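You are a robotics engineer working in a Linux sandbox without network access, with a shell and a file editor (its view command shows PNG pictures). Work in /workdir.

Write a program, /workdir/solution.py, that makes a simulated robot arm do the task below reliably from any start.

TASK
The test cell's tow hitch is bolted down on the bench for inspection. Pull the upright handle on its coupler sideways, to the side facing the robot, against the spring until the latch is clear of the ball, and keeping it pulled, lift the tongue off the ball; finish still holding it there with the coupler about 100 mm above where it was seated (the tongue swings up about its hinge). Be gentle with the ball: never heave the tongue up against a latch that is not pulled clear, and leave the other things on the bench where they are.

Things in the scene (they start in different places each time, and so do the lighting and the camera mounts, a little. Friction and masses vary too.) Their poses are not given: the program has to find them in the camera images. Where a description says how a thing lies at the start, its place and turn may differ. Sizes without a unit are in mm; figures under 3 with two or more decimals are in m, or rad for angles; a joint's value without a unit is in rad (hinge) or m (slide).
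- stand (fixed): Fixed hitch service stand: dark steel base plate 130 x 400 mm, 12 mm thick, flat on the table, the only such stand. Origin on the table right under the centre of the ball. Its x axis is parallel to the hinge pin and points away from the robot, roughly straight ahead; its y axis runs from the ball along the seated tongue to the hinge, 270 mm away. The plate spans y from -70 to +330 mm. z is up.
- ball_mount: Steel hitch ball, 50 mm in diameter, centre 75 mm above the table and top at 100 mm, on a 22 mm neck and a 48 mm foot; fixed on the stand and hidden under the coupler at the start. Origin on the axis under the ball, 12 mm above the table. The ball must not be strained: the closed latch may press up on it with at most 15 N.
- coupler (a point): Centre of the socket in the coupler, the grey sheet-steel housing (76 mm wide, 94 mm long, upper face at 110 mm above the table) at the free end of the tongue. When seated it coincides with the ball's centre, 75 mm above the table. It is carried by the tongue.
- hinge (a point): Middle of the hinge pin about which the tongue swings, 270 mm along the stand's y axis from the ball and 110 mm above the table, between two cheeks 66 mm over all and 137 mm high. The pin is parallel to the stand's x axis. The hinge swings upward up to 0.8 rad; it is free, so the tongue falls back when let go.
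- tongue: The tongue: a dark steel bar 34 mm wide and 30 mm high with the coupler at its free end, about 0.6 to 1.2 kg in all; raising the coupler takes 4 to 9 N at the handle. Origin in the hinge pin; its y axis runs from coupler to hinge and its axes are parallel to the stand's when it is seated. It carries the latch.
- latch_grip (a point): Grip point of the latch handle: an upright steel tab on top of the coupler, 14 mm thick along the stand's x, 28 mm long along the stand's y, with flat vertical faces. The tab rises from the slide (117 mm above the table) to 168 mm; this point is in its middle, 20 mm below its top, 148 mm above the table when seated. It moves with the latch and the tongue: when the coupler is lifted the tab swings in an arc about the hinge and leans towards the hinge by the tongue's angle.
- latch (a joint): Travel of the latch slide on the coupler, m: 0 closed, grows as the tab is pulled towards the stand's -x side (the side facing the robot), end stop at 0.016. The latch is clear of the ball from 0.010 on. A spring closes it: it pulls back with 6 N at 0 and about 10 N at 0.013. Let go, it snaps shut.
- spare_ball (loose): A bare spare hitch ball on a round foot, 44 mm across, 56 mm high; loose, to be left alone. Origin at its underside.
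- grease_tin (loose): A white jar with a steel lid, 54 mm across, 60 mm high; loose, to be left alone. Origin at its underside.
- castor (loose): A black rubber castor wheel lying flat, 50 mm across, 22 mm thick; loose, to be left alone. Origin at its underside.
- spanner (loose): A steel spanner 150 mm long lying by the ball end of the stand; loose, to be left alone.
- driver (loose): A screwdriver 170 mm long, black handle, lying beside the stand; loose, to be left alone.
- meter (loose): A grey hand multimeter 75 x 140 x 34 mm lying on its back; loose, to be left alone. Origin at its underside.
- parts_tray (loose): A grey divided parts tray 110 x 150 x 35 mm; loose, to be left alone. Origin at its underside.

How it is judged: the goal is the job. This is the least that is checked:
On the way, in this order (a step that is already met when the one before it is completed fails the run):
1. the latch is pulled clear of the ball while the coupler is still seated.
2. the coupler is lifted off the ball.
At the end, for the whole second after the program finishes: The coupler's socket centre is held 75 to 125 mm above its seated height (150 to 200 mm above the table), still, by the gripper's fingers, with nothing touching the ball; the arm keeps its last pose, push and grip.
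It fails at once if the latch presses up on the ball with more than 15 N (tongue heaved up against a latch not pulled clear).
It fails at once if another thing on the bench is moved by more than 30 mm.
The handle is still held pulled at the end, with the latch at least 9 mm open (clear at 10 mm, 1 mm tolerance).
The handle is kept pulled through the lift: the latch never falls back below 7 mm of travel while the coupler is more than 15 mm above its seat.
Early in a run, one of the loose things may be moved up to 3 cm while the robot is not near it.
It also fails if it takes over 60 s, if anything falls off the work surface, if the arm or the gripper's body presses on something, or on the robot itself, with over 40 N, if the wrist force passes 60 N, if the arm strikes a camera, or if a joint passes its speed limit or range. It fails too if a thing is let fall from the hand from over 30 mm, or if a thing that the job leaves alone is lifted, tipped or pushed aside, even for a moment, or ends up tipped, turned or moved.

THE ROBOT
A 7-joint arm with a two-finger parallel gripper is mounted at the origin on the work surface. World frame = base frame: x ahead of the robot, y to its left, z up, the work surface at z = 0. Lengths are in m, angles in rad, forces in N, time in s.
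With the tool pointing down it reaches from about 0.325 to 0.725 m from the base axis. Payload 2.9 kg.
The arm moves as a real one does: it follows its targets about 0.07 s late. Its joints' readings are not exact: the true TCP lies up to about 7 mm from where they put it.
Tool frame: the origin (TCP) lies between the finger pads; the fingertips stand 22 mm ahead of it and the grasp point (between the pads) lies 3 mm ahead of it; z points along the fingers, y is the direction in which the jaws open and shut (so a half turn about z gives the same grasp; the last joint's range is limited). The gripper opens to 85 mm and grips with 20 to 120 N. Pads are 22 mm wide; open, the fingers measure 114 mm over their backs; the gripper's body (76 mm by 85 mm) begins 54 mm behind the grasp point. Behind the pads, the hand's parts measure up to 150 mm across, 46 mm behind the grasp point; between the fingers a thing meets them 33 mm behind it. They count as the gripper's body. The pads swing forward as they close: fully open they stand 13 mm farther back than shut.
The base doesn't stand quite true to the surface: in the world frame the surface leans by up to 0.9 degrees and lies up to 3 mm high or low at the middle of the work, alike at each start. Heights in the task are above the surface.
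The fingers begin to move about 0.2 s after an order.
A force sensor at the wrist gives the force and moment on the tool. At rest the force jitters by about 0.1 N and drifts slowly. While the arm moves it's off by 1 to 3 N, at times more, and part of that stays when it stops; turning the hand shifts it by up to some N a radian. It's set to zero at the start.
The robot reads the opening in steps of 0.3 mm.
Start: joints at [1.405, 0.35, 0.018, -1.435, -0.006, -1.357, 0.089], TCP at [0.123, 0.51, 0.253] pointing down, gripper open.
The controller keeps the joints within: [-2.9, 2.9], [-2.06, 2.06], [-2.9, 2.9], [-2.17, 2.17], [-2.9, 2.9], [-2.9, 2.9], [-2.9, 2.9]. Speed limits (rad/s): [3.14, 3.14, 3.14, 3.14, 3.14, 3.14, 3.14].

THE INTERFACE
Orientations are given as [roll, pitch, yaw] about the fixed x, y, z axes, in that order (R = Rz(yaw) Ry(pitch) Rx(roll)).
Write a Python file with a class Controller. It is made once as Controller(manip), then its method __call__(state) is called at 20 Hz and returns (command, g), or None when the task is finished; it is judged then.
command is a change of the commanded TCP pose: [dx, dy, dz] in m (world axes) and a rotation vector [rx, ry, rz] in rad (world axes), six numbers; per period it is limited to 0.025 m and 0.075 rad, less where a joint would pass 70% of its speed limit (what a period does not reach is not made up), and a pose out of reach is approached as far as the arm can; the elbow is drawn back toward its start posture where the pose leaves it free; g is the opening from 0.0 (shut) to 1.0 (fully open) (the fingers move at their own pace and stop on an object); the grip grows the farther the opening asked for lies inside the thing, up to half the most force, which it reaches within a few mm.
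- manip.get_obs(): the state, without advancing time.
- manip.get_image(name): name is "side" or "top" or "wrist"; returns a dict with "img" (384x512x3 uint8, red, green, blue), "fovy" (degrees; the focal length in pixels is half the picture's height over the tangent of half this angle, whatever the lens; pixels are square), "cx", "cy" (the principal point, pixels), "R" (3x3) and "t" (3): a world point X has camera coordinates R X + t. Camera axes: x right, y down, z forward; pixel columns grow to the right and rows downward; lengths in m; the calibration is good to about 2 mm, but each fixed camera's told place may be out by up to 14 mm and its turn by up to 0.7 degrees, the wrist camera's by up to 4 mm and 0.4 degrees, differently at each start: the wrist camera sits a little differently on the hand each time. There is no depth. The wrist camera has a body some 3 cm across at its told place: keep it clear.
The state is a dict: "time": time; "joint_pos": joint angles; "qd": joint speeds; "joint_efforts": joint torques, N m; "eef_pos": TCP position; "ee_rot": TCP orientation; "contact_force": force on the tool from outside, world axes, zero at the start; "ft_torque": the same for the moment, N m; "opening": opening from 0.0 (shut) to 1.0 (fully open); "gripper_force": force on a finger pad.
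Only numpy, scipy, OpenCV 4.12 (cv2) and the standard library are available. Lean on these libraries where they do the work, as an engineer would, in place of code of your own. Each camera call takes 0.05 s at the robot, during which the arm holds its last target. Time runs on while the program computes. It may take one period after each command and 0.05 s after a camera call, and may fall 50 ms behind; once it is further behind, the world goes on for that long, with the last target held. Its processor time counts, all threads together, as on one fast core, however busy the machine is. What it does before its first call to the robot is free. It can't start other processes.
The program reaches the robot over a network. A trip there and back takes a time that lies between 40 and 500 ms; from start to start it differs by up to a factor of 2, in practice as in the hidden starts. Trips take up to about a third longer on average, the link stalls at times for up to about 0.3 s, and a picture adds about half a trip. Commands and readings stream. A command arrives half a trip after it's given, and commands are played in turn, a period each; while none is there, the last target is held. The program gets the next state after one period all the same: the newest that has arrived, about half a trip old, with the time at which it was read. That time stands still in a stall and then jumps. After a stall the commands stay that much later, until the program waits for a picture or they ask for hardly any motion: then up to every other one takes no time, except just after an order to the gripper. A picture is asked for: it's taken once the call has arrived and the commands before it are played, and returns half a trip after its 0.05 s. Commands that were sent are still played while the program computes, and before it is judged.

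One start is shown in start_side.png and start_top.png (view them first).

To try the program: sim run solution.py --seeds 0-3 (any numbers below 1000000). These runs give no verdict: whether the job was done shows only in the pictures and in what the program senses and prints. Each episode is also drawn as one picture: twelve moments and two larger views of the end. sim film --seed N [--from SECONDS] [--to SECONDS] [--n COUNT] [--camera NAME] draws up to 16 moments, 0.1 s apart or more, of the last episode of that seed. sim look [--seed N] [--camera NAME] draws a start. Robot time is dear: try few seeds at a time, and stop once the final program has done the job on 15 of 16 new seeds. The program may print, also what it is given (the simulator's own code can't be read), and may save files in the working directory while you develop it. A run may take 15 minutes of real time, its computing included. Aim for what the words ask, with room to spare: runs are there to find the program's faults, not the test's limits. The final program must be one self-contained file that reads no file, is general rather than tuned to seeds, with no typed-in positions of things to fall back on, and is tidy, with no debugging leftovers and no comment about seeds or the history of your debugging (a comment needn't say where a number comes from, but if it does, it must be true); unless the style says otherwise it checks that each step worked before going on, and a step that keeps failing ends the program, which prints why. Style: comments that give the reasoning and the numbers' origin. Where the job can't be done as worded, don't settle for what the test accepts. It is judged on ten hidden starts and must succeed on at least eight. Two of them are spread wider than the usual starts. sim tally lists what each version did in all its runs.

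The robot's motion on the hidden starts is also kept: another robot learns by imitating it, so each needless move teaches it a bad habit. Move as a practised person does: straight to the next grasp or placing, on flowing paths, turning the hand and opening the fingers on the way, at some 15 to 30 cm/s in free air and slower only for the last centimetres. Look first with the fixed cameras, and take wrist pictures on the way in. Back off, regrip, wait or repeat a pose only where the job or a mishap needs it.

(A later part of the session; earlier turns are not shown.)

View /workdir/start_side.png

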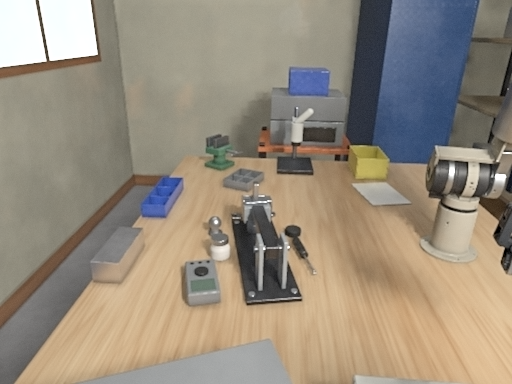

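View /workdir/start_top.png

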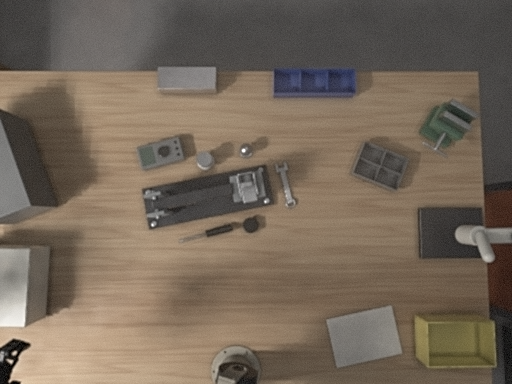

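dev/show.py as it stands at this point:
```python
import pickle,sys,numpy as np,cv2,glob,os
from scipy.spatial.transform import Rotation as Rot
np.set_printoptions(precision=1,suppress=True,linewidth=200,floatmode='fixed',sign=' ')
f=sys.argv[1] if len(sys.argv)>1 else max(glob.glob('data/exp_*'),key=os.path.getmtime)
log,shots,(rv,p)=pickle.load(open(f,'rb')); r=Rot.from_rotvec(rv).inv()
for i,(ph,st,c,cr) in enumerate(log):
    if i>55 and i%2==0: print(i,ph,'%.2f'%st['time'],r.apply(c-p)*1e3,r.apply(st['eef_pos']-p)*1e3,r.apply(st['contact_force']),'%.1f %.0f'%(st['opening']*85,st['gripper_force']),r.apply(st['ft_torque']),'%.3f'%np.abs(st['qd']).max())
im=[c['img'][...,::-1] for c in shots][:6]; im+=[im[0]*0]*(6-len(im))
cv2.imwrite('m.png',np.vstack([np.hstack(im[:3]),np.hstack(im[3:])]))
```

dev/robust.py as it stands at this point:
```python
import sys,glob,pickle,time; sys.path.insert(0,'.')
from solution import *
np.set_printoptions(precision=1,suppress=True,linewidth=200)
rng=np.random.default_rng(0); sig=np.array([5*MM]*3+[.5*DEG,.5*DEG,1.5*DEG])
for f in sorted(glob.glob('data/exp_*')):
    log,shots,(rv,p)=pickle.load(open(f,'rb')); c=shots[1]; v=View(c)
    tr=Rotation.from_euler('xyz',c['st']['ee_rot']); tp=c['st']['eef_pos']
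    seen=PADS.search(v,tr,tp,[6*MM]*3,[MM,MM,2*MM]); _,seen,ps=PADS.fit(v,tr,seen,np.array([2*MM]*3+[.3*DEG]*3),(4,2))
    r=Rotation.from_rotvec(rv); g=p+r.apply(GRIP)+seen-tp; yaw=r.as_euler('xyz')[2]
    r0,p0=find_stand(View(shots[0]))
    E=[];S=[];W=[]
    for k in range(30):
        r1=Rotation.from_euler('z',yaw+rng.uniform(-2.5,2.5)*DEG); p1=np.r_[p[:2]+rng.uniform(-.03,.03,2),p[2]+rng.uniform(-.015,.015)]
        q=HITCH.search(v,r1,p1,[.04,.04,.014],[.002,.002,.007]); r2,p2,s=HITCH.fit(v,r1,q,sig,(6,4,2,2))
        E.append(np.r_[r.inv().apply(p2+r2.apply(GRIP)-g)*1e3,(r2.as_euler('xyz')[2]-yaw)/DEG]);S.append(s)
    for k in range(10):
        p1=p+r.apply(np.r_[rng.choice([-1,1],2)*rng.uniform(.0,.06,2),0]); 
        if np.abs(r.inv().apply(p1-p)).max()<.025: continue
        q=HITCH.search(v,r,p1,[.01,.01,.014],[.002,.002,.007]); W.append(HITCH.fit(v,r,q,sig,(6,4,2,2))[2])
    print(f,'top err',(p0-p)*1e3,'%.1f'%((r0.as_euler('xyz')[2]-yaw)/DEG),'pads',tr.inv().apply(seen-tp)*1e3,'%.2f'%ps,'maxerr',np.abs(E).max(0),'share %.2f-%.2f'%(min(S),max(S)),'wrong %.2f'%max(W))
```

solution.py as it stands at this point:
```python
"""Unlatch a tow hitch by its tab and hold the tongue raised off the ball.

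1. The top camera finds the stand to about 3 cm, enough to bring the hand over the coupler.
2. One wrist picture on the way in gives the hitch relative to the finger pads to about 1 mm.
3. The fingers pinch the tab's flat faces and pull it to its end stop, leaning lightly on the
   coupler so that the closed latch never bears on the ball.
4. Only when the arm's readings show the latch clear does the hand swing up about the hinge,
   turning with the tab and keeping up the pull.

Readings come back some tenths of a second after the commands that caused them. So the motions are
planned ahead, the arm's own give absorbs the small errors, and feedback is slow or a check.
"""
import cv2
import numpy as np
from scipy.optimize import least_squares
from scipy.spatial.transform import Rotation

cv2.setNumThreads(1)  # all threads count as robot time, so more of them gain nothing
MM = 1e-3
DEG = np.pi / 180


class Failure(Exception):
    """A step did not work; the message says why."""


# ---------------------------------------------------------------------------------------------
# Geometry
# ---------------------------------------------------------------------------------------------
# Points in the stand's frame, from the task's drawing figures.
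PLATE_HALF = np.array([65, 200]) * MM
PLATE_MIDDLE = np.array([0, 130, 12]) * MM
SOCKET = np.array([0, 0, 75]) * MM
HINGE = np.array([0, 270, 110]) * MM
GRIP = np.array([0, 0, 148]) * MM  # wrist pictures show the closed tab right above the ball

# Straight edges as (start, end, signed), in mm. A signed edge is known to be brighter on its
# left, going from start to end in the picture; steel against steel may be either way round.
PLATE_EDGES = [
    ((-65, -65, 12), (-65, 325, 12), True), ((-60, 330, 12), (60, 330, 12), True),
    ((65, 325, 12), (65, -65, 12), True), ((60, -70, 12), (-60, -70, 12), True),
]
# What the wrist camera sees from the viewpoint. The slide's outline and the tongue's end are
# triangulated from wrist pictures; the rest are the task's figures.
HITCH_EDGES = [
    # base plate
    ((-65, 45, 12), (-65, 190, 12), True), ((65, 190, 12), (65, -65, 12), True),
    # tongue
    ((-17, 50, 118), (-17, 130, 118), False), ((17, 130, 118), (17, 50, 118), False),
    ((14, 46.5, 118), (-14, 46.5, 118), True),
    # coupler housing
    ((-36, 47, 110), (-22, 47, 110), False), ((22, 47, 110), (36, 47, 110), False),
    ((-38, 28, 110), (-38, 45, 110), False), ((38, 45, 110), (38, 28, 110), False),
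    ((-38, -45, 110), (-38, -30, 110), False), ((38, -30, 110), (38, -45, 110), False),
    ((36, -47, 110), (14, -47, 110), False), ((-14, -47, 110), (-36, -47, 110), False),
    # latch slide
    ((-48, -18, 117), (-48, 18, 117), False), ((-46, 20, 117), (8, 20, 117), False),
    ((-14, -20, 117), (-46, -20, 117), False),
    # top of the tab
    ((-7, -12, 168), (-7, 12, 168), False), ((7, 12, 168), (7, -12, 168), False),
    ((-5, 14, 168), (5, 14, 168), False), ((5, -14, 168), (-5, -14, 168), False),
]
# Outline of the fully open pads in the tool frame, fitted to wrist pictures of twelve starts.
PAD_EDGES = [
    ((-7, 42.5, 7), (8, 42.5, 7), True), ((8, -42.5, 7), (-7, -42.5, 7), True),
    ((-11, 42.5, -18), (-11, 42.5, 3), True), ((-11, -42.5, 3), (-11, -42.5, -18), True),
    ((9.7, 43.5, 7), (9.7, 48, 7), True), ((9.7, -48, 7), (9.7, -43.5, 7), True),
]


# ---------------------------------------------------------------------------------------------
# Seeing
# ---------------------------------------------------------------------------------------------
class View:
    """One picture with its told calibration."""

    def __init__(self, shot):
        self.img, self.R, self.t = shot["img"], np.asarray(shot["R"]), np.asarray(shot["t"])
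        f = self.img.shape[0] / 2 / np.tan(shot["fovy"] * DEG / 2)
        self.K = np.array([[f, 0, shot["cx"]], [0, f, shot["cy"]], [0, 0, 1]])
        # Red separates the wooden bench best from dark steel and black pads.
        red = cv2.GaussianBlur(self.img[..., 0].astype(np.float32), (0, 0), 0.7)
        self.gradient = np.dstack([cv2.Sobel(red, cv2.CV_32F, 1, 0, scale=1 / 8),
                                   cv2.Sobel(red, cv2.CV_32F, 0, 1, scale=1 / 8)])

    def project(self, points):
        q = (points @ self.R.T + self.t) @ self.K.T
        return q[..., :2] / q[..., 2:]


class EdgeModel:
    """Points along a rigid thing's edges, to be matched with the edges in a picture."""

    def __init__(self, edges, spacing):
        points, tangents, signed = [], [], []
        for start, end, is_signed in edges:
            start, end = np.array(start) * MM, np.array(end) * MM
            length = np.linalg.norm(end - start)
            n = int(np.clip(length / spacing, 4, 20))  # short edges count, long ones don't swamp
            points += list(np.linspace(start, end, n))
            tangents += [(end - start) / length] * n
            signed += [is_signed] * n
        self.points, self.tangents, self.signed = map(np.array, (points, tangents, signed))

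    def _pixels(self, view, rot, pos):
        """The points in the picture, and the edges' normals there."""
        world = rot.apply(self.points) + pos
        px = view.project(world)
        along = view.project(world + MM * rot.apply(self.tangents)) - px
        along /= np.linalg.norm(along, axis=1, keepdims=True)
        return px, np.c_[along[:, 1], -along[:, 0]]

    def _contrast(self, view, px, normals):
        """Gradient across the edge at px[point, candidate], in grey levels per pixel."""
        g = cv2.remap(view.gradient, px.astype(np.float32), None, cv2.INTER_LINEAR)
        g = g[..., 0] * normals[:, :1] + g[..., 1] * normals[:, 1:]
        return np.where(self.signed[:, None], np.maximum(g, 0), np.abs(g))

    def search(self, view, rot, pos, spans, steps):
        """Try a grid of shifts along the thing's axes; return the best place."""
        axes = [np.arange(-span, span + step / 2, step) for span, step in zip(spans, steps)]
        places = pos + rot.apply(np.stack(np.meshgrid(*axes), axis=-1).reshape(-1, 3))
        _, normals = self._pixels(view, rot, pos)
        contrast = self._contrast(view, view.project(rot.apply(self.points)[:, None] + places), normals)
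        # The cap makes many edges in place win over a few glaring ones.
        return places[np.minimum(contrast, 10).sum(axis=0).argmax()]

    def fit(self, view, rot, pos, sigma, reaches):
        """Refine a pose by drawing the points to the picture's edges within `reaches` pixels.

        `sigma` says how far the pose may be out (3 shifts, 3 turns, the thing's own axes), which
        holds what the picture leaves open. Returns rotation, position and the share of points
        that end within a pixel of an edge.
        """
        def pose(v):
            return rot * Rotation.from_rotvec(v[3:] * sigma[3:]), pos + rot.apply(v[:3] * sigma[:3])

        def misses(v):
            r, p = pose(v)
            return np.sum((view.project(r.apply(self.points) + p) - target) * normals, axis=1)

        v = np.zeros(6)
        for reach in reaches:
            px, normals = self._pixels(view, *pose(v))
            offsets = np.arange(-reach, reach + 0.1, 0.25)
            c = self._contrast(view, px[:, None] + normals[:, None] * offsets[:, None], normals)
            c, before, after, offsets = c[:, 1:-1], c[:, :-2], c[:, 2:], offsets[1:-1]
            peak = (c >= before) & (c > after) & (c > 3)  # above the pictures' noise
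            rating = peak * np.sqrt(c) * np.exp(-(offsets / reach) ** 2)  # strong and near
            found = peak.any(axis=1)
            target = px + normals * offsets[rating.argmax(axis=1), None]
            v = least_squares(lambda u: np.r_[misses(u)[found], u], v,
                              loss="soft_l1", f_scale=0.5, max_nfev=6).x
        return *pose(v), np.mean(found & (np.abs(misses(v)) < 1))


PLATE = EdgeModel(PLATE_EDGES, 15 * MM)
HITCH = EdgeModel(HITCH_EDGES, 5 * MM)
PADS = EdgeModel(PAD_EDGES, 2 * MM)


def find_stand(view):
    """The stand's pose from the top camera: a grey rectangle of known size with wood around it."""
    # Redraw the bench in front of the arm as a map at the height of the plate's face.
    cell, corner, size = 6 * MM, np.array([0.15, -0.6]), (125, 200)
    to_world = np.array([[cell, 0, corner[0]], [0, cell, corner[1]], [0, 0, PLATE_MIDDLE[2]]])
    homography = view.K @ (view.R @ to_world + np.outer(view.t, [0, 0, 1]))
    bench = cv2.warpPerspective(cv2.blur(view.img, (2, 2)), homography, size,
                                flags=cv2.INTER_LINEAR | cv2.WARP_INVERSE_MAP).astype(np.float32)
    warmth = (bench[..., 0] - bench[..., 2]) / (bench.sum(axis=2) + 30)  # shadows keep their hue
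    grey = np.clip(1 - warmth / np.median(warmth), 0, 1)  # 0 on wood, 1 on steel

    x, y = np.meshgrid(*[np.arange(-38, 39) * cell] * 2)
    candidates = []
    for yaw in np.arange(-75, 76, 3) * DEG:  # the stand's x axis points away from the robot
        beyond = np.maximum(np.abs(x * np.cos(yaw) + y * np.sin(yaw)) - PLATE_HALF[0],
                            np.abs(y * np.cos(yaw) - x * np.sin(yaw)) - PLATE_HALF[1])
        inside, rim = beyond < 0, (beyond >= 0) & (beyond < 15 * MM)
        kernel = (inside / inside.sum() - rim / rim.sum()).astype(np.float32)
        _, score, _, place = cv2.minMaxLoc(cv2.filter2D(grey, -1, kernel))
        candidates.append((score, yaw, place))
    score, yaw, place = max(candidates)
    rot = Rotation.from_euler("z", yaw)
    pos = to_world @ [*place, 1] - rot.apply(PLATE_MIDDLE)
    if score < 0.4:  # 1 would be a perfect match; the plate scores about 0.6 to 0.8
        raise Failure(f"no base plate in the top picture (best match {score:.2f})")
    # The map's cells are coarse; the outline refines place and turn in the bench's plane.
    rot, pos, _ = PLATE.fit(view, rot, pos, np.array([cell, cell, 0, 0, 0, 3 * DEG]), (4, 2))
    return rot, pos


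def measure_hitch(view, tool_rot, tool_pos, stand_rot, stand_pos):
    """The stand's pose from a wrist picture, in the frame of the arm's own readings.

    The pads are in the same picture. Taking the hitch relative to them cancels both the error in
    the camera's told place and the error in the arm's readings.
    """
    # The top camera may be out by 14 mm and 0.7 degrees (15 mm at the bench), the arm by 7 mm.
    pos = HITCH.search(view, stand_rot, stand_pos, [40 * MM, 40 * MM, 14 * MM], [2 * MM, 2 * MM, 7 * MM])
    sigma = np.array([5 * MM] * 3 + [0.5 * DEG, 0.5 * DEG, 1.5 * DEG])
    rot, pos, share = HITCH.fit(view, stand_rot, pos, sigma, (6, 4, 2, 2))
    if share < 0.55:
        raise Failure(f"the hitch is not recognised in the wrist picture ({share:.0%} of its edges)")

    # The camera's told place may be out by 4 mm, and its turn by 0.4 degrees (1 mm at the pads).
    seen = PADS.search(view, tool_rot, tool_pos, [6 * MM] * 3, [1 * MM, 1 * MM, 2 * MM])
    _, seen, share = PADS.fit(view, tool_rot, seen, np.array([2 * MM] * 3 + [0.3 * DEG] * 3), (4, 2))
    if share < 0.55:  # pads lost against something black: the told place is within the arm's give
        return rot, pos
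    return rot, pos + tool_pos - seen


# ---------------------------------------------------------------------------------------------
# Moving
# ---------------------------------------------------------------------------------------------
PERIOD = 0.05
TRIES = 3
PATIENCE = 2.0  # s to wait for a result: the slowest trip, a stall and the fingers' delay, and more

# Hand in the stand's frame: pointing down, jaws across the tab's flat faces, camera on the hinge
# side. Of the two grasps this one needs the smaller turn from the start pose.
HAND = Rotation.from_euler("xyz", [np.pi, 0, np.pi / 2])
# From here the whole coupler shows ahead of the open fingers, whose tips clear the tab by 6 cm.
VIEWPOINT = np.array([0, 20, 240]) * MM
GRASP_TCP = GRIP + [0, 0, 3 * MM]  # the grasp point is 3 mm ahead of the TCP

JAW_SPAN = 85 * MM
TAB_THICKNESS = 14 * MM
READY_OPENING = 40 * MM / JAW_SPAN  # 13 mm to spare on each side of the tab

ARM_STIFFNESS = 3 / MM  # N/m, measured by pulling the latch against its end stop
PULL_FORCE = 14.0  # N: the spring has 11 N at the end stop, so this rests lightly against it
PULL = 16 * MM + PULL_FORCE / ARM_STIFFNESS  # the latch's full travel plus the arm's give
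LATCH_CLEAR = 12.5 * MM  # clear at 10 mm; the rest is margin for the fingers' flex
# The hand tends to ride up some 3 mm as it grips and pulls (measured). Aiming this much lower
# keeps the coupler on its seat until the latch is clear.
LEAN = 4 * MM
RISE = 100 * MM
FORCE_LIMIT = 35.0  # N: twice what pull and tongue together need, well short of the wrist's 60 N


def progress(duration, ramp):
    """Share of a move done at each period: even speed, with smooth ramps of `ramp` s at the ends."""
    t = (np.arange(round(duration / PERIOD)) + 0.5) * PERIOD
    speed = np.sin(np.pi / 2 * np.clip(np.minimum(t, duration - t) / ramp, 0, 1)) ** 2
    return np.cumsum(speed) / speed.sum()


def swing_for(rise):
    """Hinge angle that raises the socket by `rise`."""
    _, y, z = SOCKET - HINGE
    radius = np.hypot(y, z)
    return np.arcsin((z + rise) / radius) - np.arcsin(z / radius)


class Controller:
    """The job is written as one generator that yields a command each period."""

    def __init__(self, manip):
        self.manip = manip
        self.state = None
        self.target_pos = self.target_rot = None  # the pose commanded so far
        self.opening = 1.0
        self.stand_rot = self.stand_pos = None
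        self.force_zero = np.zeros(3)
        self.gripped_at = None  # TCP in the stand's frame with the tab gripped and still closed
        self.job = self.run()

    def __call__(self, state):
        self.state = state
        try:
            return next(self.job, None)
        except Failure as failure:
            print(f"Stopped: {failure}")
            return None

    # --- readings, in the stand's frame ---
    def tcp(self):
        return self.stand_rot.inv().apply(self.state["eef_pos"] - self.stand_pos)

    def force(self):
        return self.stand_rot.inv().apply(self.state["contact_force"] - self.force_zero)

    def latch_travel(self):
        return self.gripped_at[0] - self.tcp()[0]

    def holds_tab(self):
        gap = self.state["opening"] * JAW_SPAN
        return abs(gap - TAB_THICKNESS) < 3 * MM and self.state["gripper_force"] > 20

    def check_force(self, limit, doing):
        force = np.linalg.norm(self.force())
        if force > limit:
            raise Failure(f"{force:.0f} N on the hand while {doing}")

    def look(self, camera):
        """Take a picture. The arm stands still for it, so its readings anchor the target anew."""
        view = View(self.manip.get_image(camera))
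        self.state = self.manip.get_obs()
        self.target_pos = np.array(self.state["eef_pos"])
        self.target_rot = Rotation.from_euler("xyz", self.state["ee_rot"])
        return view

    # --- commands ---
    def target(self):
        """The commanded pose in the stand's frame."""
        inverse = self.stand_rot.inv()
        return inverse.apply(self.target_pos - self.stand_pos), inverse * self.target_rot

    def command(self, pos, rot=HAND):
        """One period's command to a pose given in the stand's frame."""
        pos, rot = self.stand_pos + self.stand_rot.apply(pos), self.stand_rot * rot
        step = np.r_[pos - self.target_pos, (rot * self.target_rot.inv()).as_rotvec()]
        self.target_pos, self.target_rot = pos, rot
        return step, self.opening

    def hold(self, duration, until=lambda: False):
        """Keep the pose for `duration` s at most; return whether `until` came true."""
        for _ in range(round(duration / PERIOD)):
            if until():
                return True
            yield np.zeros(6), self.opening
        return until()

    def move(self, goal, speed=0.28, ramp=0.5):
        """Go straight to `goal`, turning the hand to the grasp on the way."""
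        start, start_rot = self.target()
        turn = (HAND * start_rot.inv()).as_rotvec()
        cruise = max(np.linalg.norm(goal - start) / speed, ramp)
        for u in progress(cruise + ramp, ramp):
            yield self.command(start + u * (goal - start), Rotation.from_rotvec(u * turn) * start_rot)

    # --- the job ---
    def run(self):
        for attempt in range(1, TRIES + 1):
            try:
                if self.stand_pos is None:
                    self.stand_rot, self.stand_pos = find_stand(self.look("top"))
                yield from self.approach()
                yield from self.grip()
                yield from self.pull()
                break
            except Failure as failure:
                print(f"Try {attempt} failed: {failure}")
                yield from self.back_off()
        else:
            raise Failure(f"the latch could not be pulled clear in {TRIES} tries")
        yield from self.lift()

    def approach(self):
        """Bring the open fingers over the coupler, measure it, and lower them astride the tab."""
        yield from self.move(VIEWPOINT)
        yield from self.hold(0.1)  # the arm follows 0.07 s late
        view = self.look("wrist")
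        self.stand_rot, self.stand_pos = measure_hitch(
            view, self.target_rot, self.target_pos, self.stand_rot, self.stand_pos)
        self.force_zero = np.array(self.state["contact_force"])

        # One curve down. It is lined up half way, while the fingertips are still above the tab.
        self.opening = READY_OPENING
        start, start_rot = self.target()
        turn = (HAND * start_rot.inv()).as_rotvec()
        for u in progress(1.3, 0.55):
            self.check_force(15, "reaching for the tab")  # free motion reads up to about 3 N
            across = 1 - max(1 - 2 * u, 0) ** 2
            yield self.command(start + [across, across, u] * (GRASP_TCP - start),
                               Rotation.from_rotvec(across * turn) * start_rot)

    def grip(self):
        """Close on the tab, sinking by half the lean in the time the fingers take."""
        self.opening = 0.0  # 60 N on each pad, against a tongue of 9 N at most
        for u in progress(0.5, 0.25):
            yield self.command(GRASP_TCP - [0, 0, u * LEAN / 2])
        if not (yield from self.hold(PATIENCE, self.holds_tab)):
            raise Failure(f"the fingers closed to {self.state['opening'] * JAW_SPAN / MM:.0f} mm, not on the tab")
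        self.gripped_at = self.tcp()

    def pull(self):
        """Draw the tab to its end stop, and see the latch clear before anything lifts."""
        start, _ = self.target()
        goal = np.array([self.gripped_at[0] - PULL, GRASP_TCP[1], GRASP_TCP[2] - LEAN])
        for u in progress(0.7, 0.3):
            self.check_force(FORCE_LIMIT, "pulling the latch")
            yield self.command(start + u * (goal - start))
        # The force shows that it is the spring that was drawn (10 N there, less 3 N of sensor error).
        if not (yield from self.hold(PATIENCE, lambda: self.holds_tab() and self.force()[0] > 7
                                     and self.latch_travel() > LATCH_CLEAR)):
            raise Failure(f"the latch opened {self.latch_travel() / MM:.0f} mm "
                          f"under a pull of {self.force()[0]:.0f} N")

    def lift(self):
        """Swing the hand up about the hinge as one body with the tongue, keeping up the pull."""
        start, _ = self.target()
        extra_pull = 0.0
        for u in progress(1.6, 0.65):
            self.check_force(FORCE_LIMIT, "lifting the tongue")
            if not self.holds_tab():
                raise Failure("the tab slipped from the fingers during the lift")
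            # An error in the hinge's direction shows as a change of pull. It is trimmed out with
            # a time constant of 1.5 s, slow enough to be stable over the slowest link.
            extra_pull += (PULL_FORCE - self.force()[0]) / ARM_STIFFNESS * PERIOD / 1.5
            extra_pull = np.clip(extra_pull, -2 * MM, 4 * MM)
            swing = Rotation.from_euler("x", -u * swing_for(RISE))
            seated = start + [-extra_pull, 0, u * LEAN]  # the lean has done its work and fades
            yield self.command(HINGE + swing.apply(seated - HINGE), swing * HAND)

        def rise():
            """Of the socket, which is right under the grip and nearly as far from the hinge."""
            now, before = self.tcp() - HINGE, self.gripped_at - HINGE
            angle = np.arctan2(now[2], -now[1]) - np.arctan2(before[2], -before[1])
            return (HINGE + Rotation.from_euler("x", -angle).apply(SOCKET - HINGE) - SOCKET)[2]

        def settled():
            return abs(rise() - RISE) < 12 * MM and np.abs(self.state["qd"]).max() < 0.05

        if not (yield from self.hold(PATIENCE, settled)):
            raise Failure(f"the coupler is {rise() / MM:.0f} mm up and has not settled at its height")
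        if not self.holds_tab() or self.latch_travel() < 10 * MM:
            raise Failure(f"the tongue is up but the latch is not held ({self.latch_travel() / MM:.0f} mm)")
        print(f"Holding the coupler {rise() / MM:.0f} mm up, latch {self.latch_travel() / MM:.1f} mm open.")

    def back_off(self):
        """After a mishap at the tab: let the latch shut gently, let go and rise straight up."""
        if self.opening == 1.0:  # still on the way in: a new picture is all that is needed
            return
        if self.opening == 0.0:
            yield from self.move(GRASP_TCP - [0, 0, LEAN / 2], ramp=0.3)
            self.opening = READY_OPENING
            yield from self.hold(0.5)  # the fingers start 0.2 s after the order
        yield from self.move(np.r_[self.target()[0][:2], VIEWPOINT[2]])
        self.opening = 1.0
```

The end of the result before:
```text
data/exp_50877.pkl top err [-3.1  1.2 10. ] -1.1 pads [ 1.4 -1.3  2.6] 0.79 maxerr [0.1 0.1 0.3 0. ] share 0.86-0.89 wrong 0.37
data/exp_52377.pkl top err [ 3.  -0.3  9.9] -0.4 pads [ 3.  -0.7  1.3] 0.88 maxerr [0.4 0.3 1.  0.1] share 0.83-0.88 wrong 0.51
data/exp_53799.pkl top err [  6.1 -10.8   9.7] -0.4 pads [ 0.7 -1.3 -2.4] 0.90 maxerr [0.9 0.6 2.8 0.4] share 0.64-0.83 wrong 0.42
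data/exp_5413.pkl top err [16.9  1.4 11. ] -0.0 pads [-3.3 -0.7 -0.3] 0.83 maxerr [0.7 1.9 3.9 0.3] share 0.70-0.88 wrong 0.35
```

```bash
cd /workdir; python3 - <<'E'
s=open('solution.py').read()
def rep(a,b):
    global s
    assert s.count(a)==1,a
    s=s.replace(a,b)
rep('''    rot, pos, share = HITCH.fit(view, stand_rot, pos, sigma, (6, 4, 2, 2))
    if share < 0.55:
''','''    rot, pos, _ = HITCH.fit(view, stand_rot, pos, sigma, (6, 4))
    # With the turn now right, a finer search tells each edge from its neighbours a few mm away.
    rot = Rotation.from_euler("z", rot.as_euler("xyz")[2])
    pos = HITCH.search(view, rot, pos, [4 * MM, 5 * MM, 10 * MM], [1 * MM, 1 * MM, 2 * MM])
    rot, pos, share = HITCH.fit(view, rot, pos, sigma, (4, 2, 2))
    if share < 0.55:  # a right fit has about 0.8, one forced to a wrong place 0.5 at most
''')
rep('''VIEWPOINT = np.array([0, 20, 240]) * MM
''','''# Later tries look from one side, which changes the glare on the steel.
VIEWPOINTS = np.array([[0, 20, 240], [-20, 25, 240], [20, 25, 240]]) * MM
''')
rep("TRIES = 3\n","")
rep("for attempt in range(1, TRIES + 1):","for attempt, viewpoint in enumerate(VIEWPOINTS, 1):")
rep("yield from self.approach()","yield from self.approach(viewpoint)")
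rep("in {TRIES} tries","in {len(VIEWPOINTS)} tries")
rep("def approach(self):","def approach(self, viewpoint):")
rep("self.move(VIEWPOINT)","self.move(viewpoint)")
rep("VIEWPOINT[2]","VIEWPOINTS[0, 2]")
rep('.max() < 0.05','.max() < 0.08')
rep('''        def settled():
''','''        def settled():  # the elbow may still drift at 0.06 rad/s with the hand at rest
''')
open('solution.py','w').write(s)
r=open('dev/robust.py').read()
r=r.replace("r2,p2,s=HITCH.fit(v,r1,q,sig,(6,4,2,2))","r2,p2,s=HITCH.fit(v,r1,q,sig,(6,4)); r2=Rotation.from_euler('z',r2.as_euler('xyz')[2]); q=HITCH.search(v,r2,p2,[.004,.005,.01],[.001,.001,.002]); r2,p2,s=HITCH.fit(v,r2,q,sig,(4,2,2))")
open('dev/robust.py','w').write(r)
E
python3 dev/robust.py
cat solution.py dev/wrap.py > dev/logged.py; sim run dev/logged.py --seeds 8; sim run dev/logged.py --seeds 11;  sim run dev/logged.py --seeds 6
# fault injection: the first measurement is put 35 mm off, so the fingers miss the tab
cat solution.py > dev/fault.py; cat >> dev/fault.py <<'E'
_mh=measure_hitch; _n=[0]
def measure_hitch(*a):
    r,p=_mh(*a); _n[0]+=1
    return r,(p+r.apply([0,-.033,0]) if _n[0]==1 else p)
E
cat dev/wrap.py >> dev/fault.py; sim run dev/fault.py --seeds 1
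```

```text
data/exp_50877.pkl top err [-3.1  1.2 10. ] -1.1 pads [ 1.4 -1.3  2.6] 0.79 maxerr [0.1 0.1 0.1 0. ] share 0.85-0.90 wrong 0.37
data/exp_52377.pkl top err [ 3.  -0.3  9.9] -0.4 pads [ 3.  -0.7  1.3] 0.88 maxerr [0.2 0.1 0.3 0.1] share 0.84-0.88 wrong 0.51
data/exp_53799.pkl top err [  6.1 -10.8   9.7] -0.4 pads [ 0.7 -1.3 -2.4] 0.90 maxerr [0.2 0.1 0.1 0. ] share 0.80-0.83 wrong 0.42
data/exp_5413.pkl top err [16.9  1.4 11. ] -0.0 pads [-3.3 -0.7 -0.3] 0.83 maxerr [0.6 1.9 3.9 0.4] share 0.67-0.85 wrong 0.35
seed 8: ran (10.76 s, 0.23 s of it while the program computed)
  peaks (forces smoothed over 0.04 s; joint_speed as a share of its limit): {'wrist_N': 20.72, 'joint_speed': 0.35}
  printed:
    Holding the coupler 99 mm up, latch 15.7 mm open.
    /workdir/data/exp_54222.pkl [ 0.542  0.041 -0.009] [-0.   0.4 39.1]
    approach t 5.02 Fmin [-1.7 -2.2 -1.3] Fmax [1.3 1.9 0.9] end [  0.2  -0.5 166.3]
    grip t 5.67 Fmin [-0.1 -0.3 -0.5] Fmax [0.4 0.2 0.1] end [ 1.000e-01 -4.000e-01  1.494e+02]
    pull t 6.62 Fmin [-9.6 -6.3  9.1] Fmax [10.1  6.3 17.9] end [-13.5  -0.3 148.9]
    lift t 8.42 Fmin [ 9.5 -7.8 -3.4] Fmax [12.3 -5.7 14. ] end [-16.8  30.3 243.8]
seed 8 drawn, picture: /workdir/pics/film_8_8.png
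1 run
seed 11: ran (10.82 s, 0.24 s of it while the program computed)
  peaks (forces smoothed over 0.04 s; joint_speed as a share of its limit): {'wrist_N': 22.49, 'joint_speed': 0.24}
  printed:
    Holding the coupler 99 mm up, latch 15.6 mm open.
    /workdir/data/exp_41580.pkl [ 0.416 -0.01  -0.009] [ -0.2   0.1 -29.5]
    approach t 5.01 Fmin [-2.5 -0.7 -1.2] Fmax [1.  1.1 1.4] end [  2.5  -2.3 172.5]
    grip t 5.71 Fmin [-0.8 -0.6 -0.6] Fmax [-0.1  0.7  0.2] end [ 3.000e-01 -1.000e-01  1.492e+02]
    pull t 6.56 Fmin [-5.3 -5.1 -0.1] Fmax [9.1 3.6 6.8] end [-11.4  -0.3 149.1]
    lift t 8.36 Fmin [  9.4   0.5 -12.6] Fmax [18.3  6.9  2.2] end [-16.4  30.  243.3]
seed 11 drawn, picture: /workdir/pics/film_9_11.png
1 run
seed 6: ran (10.65 s, 0.23 s of it while the program computed)
  peaks (forces smoothed over 0.04 s; joint_speed as a share of its limit): {'wrist_N': 16.52, 'joint_speed': 0.31}
  printed:
    Holding the coupler 102 mm up, latch 16.8 mm open.
    /workdir/data/exp_52789.pkl [ 0.528 -0.191 -0.01 ] [-0.1  0.4  5.7]
    approach t 5.50 Fmin [-1.1 -1.9 -1.7] Fmax [1.8 1.2 1.2] end [-1.000e-01 -1.200e+00  1.625e+02]
    grip t 6.10 Fmin [-0.4 -0.3 -0.4] Fmax [0.2 0.3 0.2] end [-0.000e+00 -1.000e-01  1.488e+02]
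    pull t 6.85 Fmin [-2.  -4.1 -5.2] Fmax [9.8 0.9 3.3] end [-1.200e+01  1.000e-01  1.489e+02]
    lift t 8.55 Fmin [10.1 -6.2 -7.9] Fmax [12.9 -4.4 -2.8] end [-17.2  30.7 245.5]
seed 6 drawn, picture: /workdir/pics/film_10_6.png
1 run
seed 1: ran (28.33 s, 0.4 s of it while the program computed)
  peaks (forces smoothed over 0.04 s; joint_speed as a share of its limit): {'wrist_N': 23.08, 'joint_speed': 0.34}
  printed:
    Try 1 failed: the fingers closed to 0 mm, not on the tab
    Try 2 failed: the latch opened 12 mm under a pull of 9 N
    Try 3 failed: the latch opened 11 mm under a pull of 10 N
    Stopped: the latch could not be pulled clear in 3 tries
    /workdir/data/exp_57555.pkl [ 0.576 -0.085 -0.009] [ 0.3  0.6 34.9]
    approach t 20.82 Fmin [-2.4 -1.9 -1.3] Fmax [2.4 3.  1.7] end [  1.6   1.8 158.4]
    grip t 21.42 Fmin [-0.6 -0.7 -0.7] Fmax [0.5 0.8 3.4] end [  0.4   0.5 149.5]
    pull t 24.12 Fmin [-0.5 -8.3  1. ] Fmax [10.   1.8 19.6] end [ -8.8   0.6 149.3]
seed 1 drawn, picture: /workdir/pics/film_11_1.png
1 run
```

```bash
cd /workdir; python3 dev/show.py data/exp_54222.pkl | tail -42; echo; python3 dev/show.py data/exp_57555.pkl | awk '$1>195 && $1<330'; python3 -c "
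import pickle
log,_,_=pickle.load(open('data/exp_57555.pkl','rb'))
for l in log[60::30]: print(l[0],l[1]['joint_pos'].round(2))"
```

View /workdir/m.png

```text
68 approach 4.37 [ -0.0   0.0 202.5] [   0.3    8.3  249.3] [ 1.0 -0.1  1.1] 66.0 0 [-0.0 -0.0  0.0] 0.175
70 approach 4.47 [  0.0  -0.0 188.8] [   0.3    5.1  239.2] [ 0.2 -1.1  1.1] 51.4 0 [-0.0 -0.0  0.0] 0.254
72 approach 4.57 [  0.0  -0.0 175.4] [   0.2    1.8  226.3] [ 1.1 -1.2  1.1] 40.2 0 [-0.0 -0.0  0.0] 0.306
74 approach 4.67 [ -0.0   0.0 164.1] [  0.2  -0.2 212.4] [ 1.6 -0.5  1.3] 39.9 0 [-0.0  0.0  0.0] 0.319
76 approach 4.77 [   0.0    0.0  156.2] [  0.2  -0.6 198.6] [ 1.1 -0.8  0.5] 39.9 0 [ 0.0  0.0  0.0] 0.321
78 approach 4.87 [  0.0  -0.0 152.2] [  0.3  -0.6 184.9] [ 1.3 -0.9  1.6] 39.9 0 [ 0.0 -0.0  0.0] 0.313
80 approach 4.97 [  0.0  -0.0 151.0] [  0.2  -0.6 172.0] [ 0.5 -0.6  0.8] 39.9 0 [-0.0  0.0  0.0] 0.278
82 grip 5.07 [ -0.0   0.0 151.0] [  0.1  -0.4 161.5] [ 0.8 -0.5  0.1] 39.9 0 [-0.0  0.0  0.0] 0.199
84 grip 5.17 [ -0.0   0.0 150.7] [  0.1  -0.4 154.9] [ 1.0 -1.0  0.3] 39.9 0 [-0.0 -0.0  0.0] 0.111
86 grip 5.27 [   0.0    0.0  150.0] [  0.2  -0.4 152.0] [ 1.0 -0.7  0.5] 39.9 0 [-0.0  0.0  0.0] 0.038
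88 grip 5.37 [  0.0  -0.0 149.3] [  0.2  -0.5 151.3] [ 0.7 -0.9  0.6] 39.9 0 [-0.0 -0.0  0.0] 0.037
90 grip 5.47 [  0.0  -0.0 149.0] [  0.2  -0.4 150.8] [ 1.1 -0.9  0.7] 39.9 0 [-0.0 -0.0  0.0] 0.035
92 grip 5.57 [ -0.0   0.0 149.0] [  0.1  -0.4 150.1] [ 1.3 -0.6  0.7] 35.3 0 [-0.0 -0.0  0.0] 0.034
94 grip 5.67 [ -0.0   0.0 149.0] [  0.1  -0.4 149.4] [ 0.8 -0.8  0.5] 20.7 0 [-0.0 -0.0  0.0] 0.032
96 pull 5.77 [ -0.4   0.0 149.0] [ -1.1  -0.4 149.1] [-6.3  2.2 11.7] 13.3 61 [ 0.5  0.7  0.3] 0.037
98 pull 5.87 [ -3.2   0.0 148.7] [ -1.1  -0.4 149.0] [-6.8  3.8 12.4] 13.3 61 [ 0.7  0.7  0.3] 0.028
100 pull 5.97 [ -8.2  -0.0 148.2] [ -1.1  -0.4 148.9] [-8.2  5.1 16.7] 13.3 62 [ 0.9  0.8  0.3] 0.027
102 pull 6.07 [-13.7  -0.0 147.8] [ -1.1  -0.4 148.9] [-8.1  5.2 17.3] 13.3 62 [ 0.9  0.8  0.3] 0.027
104 pull 6.17 [-18.7   0.0 147.3] [ -1.2  -0.4 149.0] [-2.0  1.4 15.0] 13.3 62 [ 0.4  0.1  0.2] 0.060
106 pull 6.27 [-21.4   0.0 147.0] [ -1.3  -0.3 149.0] [ 3.1 -2.0 14.6] 13.3 62 [ 0.3  0.1  0.1] 0.158
108 pull 6.37 [-21.9   0.0 147.0] [ -3.9  -0.3 149.0] [ 8.7 -6.5 12.1] 13.3 62 [-0.1 -0.4  0.0] 0.140
110 pull 6.47 [-21.9   0.0 147.0] [ -8.5  -0.3 149.0] [ 9.4 -6.4 14.2] 13.3 61 [-0.1 -0.4  0.0] 0.133
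112 pull 6.57 [-21.9   0.0 147.0] [-12.3  -0.3 148.9] [10.4 -6.8 14.6] 13.3 61 [-0.0 -0.4  0.0] 0.085
114 lift 6.67 [-21.9   0.0 147.0] [-14.1  -0.3 148.9] [10.8 -6.9 14.2] 13.3 61 [-0.0 -0.5  0.0] 0.028
116 lift 6.77 [-22.0   0.1 147.7] [-14.4  -0.3 148.9] [11.2 -6.6 14.5] 13.3 61 [-0.0 -0.5  0.0] 0.020
118 lift 6.87 [-22.1   0.4 150.1] [-14.4  -0.3 148.9] [11.2 -6.6 14.4] 13.3 61 [-0.0 -0.5  0.0] 0.020
120 lift 6.97 [-22.2   1.2 154.9] [-14.4  -0.3 148.9] [11.3 -6.7 14.5] 13.3 61 [-0.0 -0.6  0.0] 0.019
122 lift 7.07 [-22.2   2.4 162.2] [-14.4  -0.3 148.9] [11.3 -6.7 13.3] 13.3 61 [-0.0 -0.5  0.0] 0.024
124 lift 7.17 [-22.3   4.4 171.6] [-15.1  -0.3 149.1] [11.6 -8.3  7.9] 13.3 61 [-0.2 -0.6  0.0] 0.045
126 lift 7.27 [-22.4   7.0 182.1] [-17.0  -0.3 149.6] [12.1 -7.4 -1.5] 13.3 60 [ 0.1 -1.2  0.1] 0.099
128 lift 7.37 [-22.4  10.1 192.7] [-17.4   0.4 154.4] [11.3 -7.7 -1.0] 13.3 60 [-0.0 -1.2  0.1] 0.228
130 lift 7.47 [-22.5  13.6 203.2] [-17.5   1.7 162.6] [11.8 -6.8 -0.1] 13.3 60 [-0.1 -1.2  0.1] 0.305
132 lift 7.57 [-22.6  17.5 213.5] [-17.5   3.7 172.6] [11.8 -7.3 -0.5] 13.3 60 [-0.3 -1.2  0.2] 0.369
134 lift 7.67 [-22.7  21.8 223.5] [-17.4   6.4 183.4] [11.2 -7.4 -1.1] 13.3 60 [-0.5 -1.2  0.2] 0.402
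136 lift 7.77 [-22.7  25.9 232.2] [-17.5   9.4 194.1] [12.3 -7.4 -1.3] 13.3 60 [-0.7 -1.2  0.2] 0.421
138 lift 7.87 [-22.8  29.3 238.9] [-17.6  12.9 204.7] [12.0 -7.8 -1.8] 13.3 60 [-0.9 -1.2  0.3] 0.437
140 lift 7.97 [-22.9  31.6 243.2] [-17.4  16.8 215.0] [11.2 -8.0 -2.0] 13.3 59 [-1.0 -1.0  0.3] 0.448
142 lift 8.07 [-22.9  32.8 245.3] [-16.8  20.9 224.7] [11.4 -7.6 -2.8] 13.3 59 [-1.1 -0.6  0.2] 0.425
144 lift 8.17 [-23.0  33.1 245.8] [-16.8  24.7 233.0] [10.5 -7.7 -1.9] 13.3 59 [-1.1 -0.6  0.2] 0.344
146 lift 8.27 [-23.1  33.1 245.9] [-16.8  27.8 239.1] [11.3 -7.7 -2.1] 13.3 59 [-1.0 -0.7  0.2] 0.234
148 lift 8.37 [-23.1  33.1 245.9] [-16.8  29.7 242.8] [11.5 -7.3 -2.5] 13.3 59 [-1.0 -0.7  0.3] 0.123
150  8.47 [-23.1  33.1 245.9] [-16.9  30.6 244.4] [11.9 -7.6 -2.4] 13.3 59 [-1.1 -0.7  0.3] 0.042

196 approach 10.59 [-17.2  -6.0 239.3] [ -9.6 -17.3 240.9] [ 1.3 -0.1  0.5] 85.0 0 [-0.0  0.0 -0.0] 0.234
198 approach 10.68 [-17.6  -5.5 239.3] [-12.8 -12.6 240.7] [ 0.5  0.2  0.8] 85.0 0 [ 0.0 -0.0 -0.0] 0.190
200 approach 10.79 [-17.6  -5.5 239.3] [-15.5  -8.6 240.6] [ 1.1  0.6  0.9] 85.0 0 [ 0.0 -0.0 -0.0] 0.116
202 approach 10.89 [-17.4  -6.0 240.0] [-16.9  -6.7 240.4] [ 1.3  0.4  0.6] 85.0 0 [ 0.0 -0.0 -0.0] 0.049
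204 approach 11.43 [-16.5  -5.6 239.0] [-17.4  -6.0 240.0] [ 1.4  0.1  0.6] 85.0 0 [-0.0 -0.0 -0.0] 0.002
206 approach 11.53 [-13.6  -4.4 235.4] [-17.4  -6.0 240.0] [ 1.2  0.2  0.5] 85.0 0 [-0.0 -0.0 -0.0] 0.002
208 approach 11.62 [ -8.6  -2.3 228.6] [-17.4  -6.0 240.0] [ 1.2  0.1  0.5] 85.0 0 [-0.0 -0.0 -0.0] 0.007
210 approach 11.72 [ -3.1  -0.0 218.8] [-17.0  -6.3 240.0] [ 1.0 -0.2  1.1] 84.5 0 [-0.0 -0.0 -0.0] 0.041
212 approach 11.82 [   0.9    1.7  207.1] [-15.1  -5.6 239.0] [ 0.5  0.0  1.8] 71.7 0 [-0.0  0.0 -0.0] 0.068
214 approach 11.93 [   2.3    2.4  195.1] [ -9.8  -3.2 232.2] [ 1.1  0.0  1.6] 57.6 0 [ 0.0 -0.0 -0.0] 0.146
216 approach 12.03 [   2.4    2.5  183.1] [ -3.8  -0.4 221.1] [ 1.5 -0.4  1.0] 42.4 0 [-0.0 -0.0 -0.0] 0.202
218 approach 12.12 [   2.4    2.6  171.5] [   1.0    2.0  208.3] [ 1.7  0.1  0.3] 39.9 0 [-0.0 -0.0 -0.0] 0.253
220 approach 12.22 [   2.4    2.7  161.6] [   4.1    4.3  195.6] [ 1.2  1.0  1.6] 39.9 0 [-0.0 -0.0 -0.0] 0.272
222 approach 12.32 [   2.4    2.7  154.7] [   5.9    6.1  183.3] [ 1.3 -0.3  0.5] 39.9 0 [ 0.0 -0.0 -0.0] 0.273
224 approach 12.43 [   2.4    2.7  151.2] [   6.1    6.4  171.4] [ 1.0  0.3  1.2] 39.9 0 [-0.0 -0.0 -0.0] 0.247
226 approach 12.53 [   2.4    2.7  150.2] [   4.2    4.7  161.5] [ 0.8  0.5  0.9] 39.9 0 [-0.0 -0.0 -0.0] 0.190
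228 grip 12.62 [   2.4    2.7  150.2] [   2.6    3.1  154.7] [ 1.1  0.4  0.6] 39.9 0 [-0.0 -0.0 -0.0] 0.115
230 grip 12.72 [   2.4    2.7  149.9] [   1.2    1.5  151.2] [ 0.7  0.2  0.8] 39.9 0 [-0.0 -0.0 -0.0] 0.047
232 grip 12.82 [   2.4    2.8  149.2] [   0.8    1.0  150.3] [ 1.2  0.6  0.7] 39.9 0 [-0.0 -0.0 -0.0] 0.015
234 grip 12.93 [   2.4    2.8  148.5] [   1.2    1.3  150.3] [ 1.1  0.2  0.8] 39.9 0 [-0.0 -0.0 -0.0] 0.001
236 grip 13.03 [   2.4    2.8  148.2] [   1.3    1.2  150.3] [ 0.9  0.4  1.0] 39.4 0 [-0.0 -0.0 -0.0] 0.014
238 grip 13.12 [   2.4    2.8  148.2] [   1.2    1.2  149.5] [ 1.0  0.2  0.7] 26.9 0 [-0.0  0.0 -0.0] 0.017
240 pull 13.22 [   2.3    2.8  148.2] [   2.5    1.8  148.8] [ 1.6 -3.4  3.1] 13.3 62 [-0.5 -0.4  0.0] 0.066
242 pull 13.32 [   1.0    2.8  148.1] [   2.6    1.8  148.8] [ 0.4 -2.3  4.3] 13.3 62 [-0.3 -0.1  0.0] 0.008
244 pull 13.43 [ -2.8   2.8 147.7] [   2.5    1.8  148.8] [ 1.2 -1.4  3.6] 13.3 62 [-0.1 -0.2  0.1] 0.005
246 pull 13.53 [ -7.9   2.8 147.2] [   2.5    1.8  148.8] [ 1.7 -2.4  4.3] 13.3 62 [-0.3 -0.3  0.0] 0.008
248 pull 13.62 [-13.0   2.8 146.7] [   2.5    1.8  148.6] [ 4.6 -3.3 12.7] 13.3 64 [-0.3 -0.7 -0.0] 0.037
250 pull 13.72 [-16.8   2.8 146.3] [   2.0    1.8  148.4] [ 7.7 -5.7 18.4] 13.3 65 [-0.4 -1.1 -0.0] 0.102
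252 pull 13.82 [-18.1   2.8 146.2] [ -1.4   1.8 148.4] [ 9.0 -8.0 18.5] 13.3 65 [-0.3 -1.3 -0.0] 0.120
254 pull 13.93 [-18.2   2.8 146.2] [ -6.0   1.8 148.3] [ 9.5 -7.0 20.1] 13.3 65 [-0.2 -1.3 -0.0] 0.109
256 pull 14.03 [-18.2   2.8 146.2] [ -8.9   1.8 148.3] [10.3 -7.8 19.3] 13.3 65 [-0.3 -1.3 -0.0] 0.056
258 pull 14.12 [-18.2   2.8 146.2] [ -9.7   1.9 148.3] [10.9 -8.1 18.7] 13.3 65 [-0.4 -1.3 -0.0] 0.011
260 pull 14.22 [-18.2   2.8 146.2] [ -9.7   1.9 148.3] [10.6 -8.1 18.7] 13.3 65 [-0.4 -1.3 -0.1] 0.002
262 pull 14.32 [-18.2   2.8 146.2] [ -9.7   1.9 148.3] [10.6 -8.1 18.8] 13.3 65 [-0.4 -1.3 -0.1] 0.001
264 pull 14.43 [-18.2   2.8 146.2] [ -9.7   1.9 148.3] [10.6 -8.2 18.6] 13.3 65 [-0.4 -1.3 -0.1] 0.002
266 pull 14.53 [-18.2   2.8 146.2] [ -9.7   1.9 148.3] [10.4 -8.0 18.7] 13.3 65 [-0.4 -1.3 -0.1] 0.001
268 pull 14.62 [-18.2   2.8 146.2] [ -9.7   1.9 148.3] [10.5 -8.1 18.6] 13.3 65 [-0.4 -1.3 -0.1] 0.002
270 pull 14.72 [-18.2   2.8 146.2] [ -9.7   1.9 148.3] [10.5 -8.0 18.7] 13.3 65 [-0.4 -1.3 -0.1] 0.002
272 pull 14.82 [-18.2   2.8 146.2] [ -9.7   1.8 148.3] [10.4 -8.2 18.8] 13.3 65 [-0.4 -1.3 -0.1] 0.001
274 pull 14.93 [-18.2   2.8 146.2] [ -9.7   1.9 148.3] [10.4 -8.1 18.7] 13.3 65 [-0.4 -1.3 -0.1] 0.002
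276 pull 15.02 [-18.2   2.8 146.2] [ -9.7   1.9 148.3] [10.4 -8.2 18.7] 13.3 65 [-0.4 -1.3 -0.1] 0.001
278 pull 15.12 [-18.2   2.8 146.2] [ -9.7   1.9 148.3] [10.5 -8.0 18.8] 13.3 65 [-0.4 -1.3 -0.1] 0.001
280 pull 15.22 [-18.2   2.8 146.2] [ -9.7   1.9 148.3] [10.5 -7.9 18.6] 13.3 65 [-0.4 -1.3 -0.1] 0.001
282 pull 15.32 [-18.2   2.8 146.2] [ -9.7   1.8 148.3] [10.5 -8.1 18.7] 13.3 65 [-0.4 -1.3 -0.1] 0.001
284 pull 15.43 [-18.2   2.8 146.2] [ -9.7   1.9 148.3] [10.5 -8.1 18.7] 13.3 65 [-0.4 -1.3 -0.1] 0.001
286 pull 15.52 [-18.2   2.8 146.2] [ -9.7   1.9 148.3] [10.5 -8.1 18.6] 13.3 65 [-0.4 -1.3 -0.1] 0.002
288 pull 15.62 [-18.2   2.8 146.2] [ -9.7   1.8 148.3] [10.5 -8.1 18.5] 13.3 65 [-0.4 -1.3 -0.1] 0.002
290 pull 15.72 [-18.2   2.8 146.2] [ -9.7   1.9 148.3] [10.4 -8.2 18.6] 13.3 65 [-0.4 -1.3 -0.1] 0.001
292 pull 15.82 [-18.2   2.8 146.2] [ -9.7   1.9 148.3] [10.5 -8.1 18.6] 13.3 65 [-0.4 -1.3 -0.1] 0.001
294 back_off 15.93 [-18.1   2.8 146.2] [ -9.7   1.9 148.3] [10.4 -7.9 18.5] 13.3 65 [-0.4 -1.3 -0.1] 0.002
296 back_off 16.02 [-16.3   2.8 146.4] [ -9.7   1.9 148.3] [10.4 -8.0 18.7] 13.3 65 [-0.4 -1.3 -0.1] 0.001
298 back_off 16.12 [-11.3   2.8 146.9] [ -9.7   1.9 148.3] [10.4 -7.9 18.6] 13.3 65 [-0.4 -1.3 -0.1] 0.001
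300 back_off 16.23 [ -4.5   2.8 147.5] [ -9.7   1.9 148.3] [10.3 -7.9 18.7] 13.3 65 [-0.4 -1.3 -0.1] 0.002
302 back_off 16.32 [   0.5    2.8  148.0] [ -9.7   1.8 148.3] [10.4 -7.7 18.2] 13.3 65 [-0.3 -1.2  0.0] 0.013
304 back_off 16.43 [   2.3    2.8  148.2] [ -7.3   1.8 148.5] [ 8.8 -7.2 12.7] 13.3 63 [-0.3 -0.9 -0.0] 0.128
306 back_off 16.52 [   2.4    2.8  148.2] [ -2.6   1.8 148.5] [ 7.7 -6.0 11.4] 13.3 63 [-0.5 -0.8 -0.0] 0.152
308 back_off 16.62 [   2.4    2.8  148.2] [   2.2    1.8  148.6] [ 6.9 -5.7 10.5] 13.3 63 [-0.6 -0.8 -0.0] 0.083
310 back_off 16.73 [   2.4    2.8  148.2] [   2.5    1.8  148.6] [ 4.0 -2.9 12.2] 13.3 64 [-0.3 -0.6  0.0] 0.056
312 back_off 16.82 [   2.4    2.8  148.2] [   2.5    1.8  148.6] [ 4.0 -2.7 11.8] 13.3 64 [-0.4 -0.5  0.1] 0.018
314 back_off 16.93 [   2.4    2.8  148.2] [   2.5    1.8  148.6] [ 4.2 -3.2  8.4] 13.9 18 [-0.5 -0.5  0.1] 0.032
316 back_off 17.02 [   2.4    2.8  148.2] [   0.8    3.7  146.6] [ 1.1  0.2  1.0] 27.7 0 [-0.0 -0.0 -0.0] 0.084
318 back_off 17.12 [   2.4    2.7  150.1] [   1.7    4.0  146.3] [ 1.5  0.9  0.6] 39.7 0 [ 0.0 -0.1 -0.0] 0.031
320 back_off 17.23 [   2.4    2.7  156.4] [   1.8    3.8  146.3] [ 1.1  0.5  0.5] 39.9 0 [-0.0 -0.0 -0.0] 0.008
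322 back_off 17.32 [   2.4    2.6  168.3] [   1.9    3.9  146.4] [ 1.0  0.4  0.5] 39.9 0 [-0.0 -0.0 -0.0] 0.006
324 back_off 17.43 [   2.4    2.5  184.6] [   1.9    4.0  147.6] [ 0.8  0.2  0.2] 39.9 0 [ 0.0 -0.0 -0.0] 0.093
326 back_off 17.52 [   2.3    2.3  202.7] [   2.0    4.3  150.8] [ 1.4  0.0 -0.7] 39.9 0 [-0.0 -0.0 -0.0] 0.203
328 back_off 17.62 [   2.3    2.2  219.1] [   2.5    4.2  163.8] [ 0.9  0.7  0.2] 39.9 0 [-0.0 -0.0  0.0] 0.321
approach [ 0.14  0.46 -0.2  -1.32  0.09 -1.37 -2.21]
grip [-0.06  0.64 -0.07 -1.29  0.04 -1.22 -2.32]
grip [-0.1   0.63 -0.01 -1.31  0.01 -1.21 -2.29]
back_off [-0.12  0.62  0.02 -1.32 -0.01 -1.21 -2.28]
approach [-0.14  0.56  0.06 -1.2  -0.03 -1.39 -2.27]
approach [-0.13  0.48  0.05 -1.3  -0.02 -1.37 -2.26]
pull [-0.1   0.57  0.05 -1.41 -0.02 -1.18 -2.23]
pull [-0.1   0.55  0.04 -1.45 -0.02 -1.15 -2.24]
back_off [-0.1   0.55  0.04 -1.45 -0.02 -1.15 -2.24]
back_off [-0.1   0.55  0.05 -1.36 -0.02 -1.26 -2.23]
approach [-0.06  0.5   0.08 -1.27 -0.03 -1.39 -2.17]
grip [-0.1   0.57  0.05 -1.41 -0.03 -1.18 -2.23]
pull [-0.1   0.55  0.03 -1.45 -0.03 -1.14 -2.24]
back_off [-0.1   0.55  0.03 -1.45 -0.03 -1.14 -2.24]
back_off [-0.09  0.57  0.04 -1.41 -0.03 -1.18 -2.23]
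```

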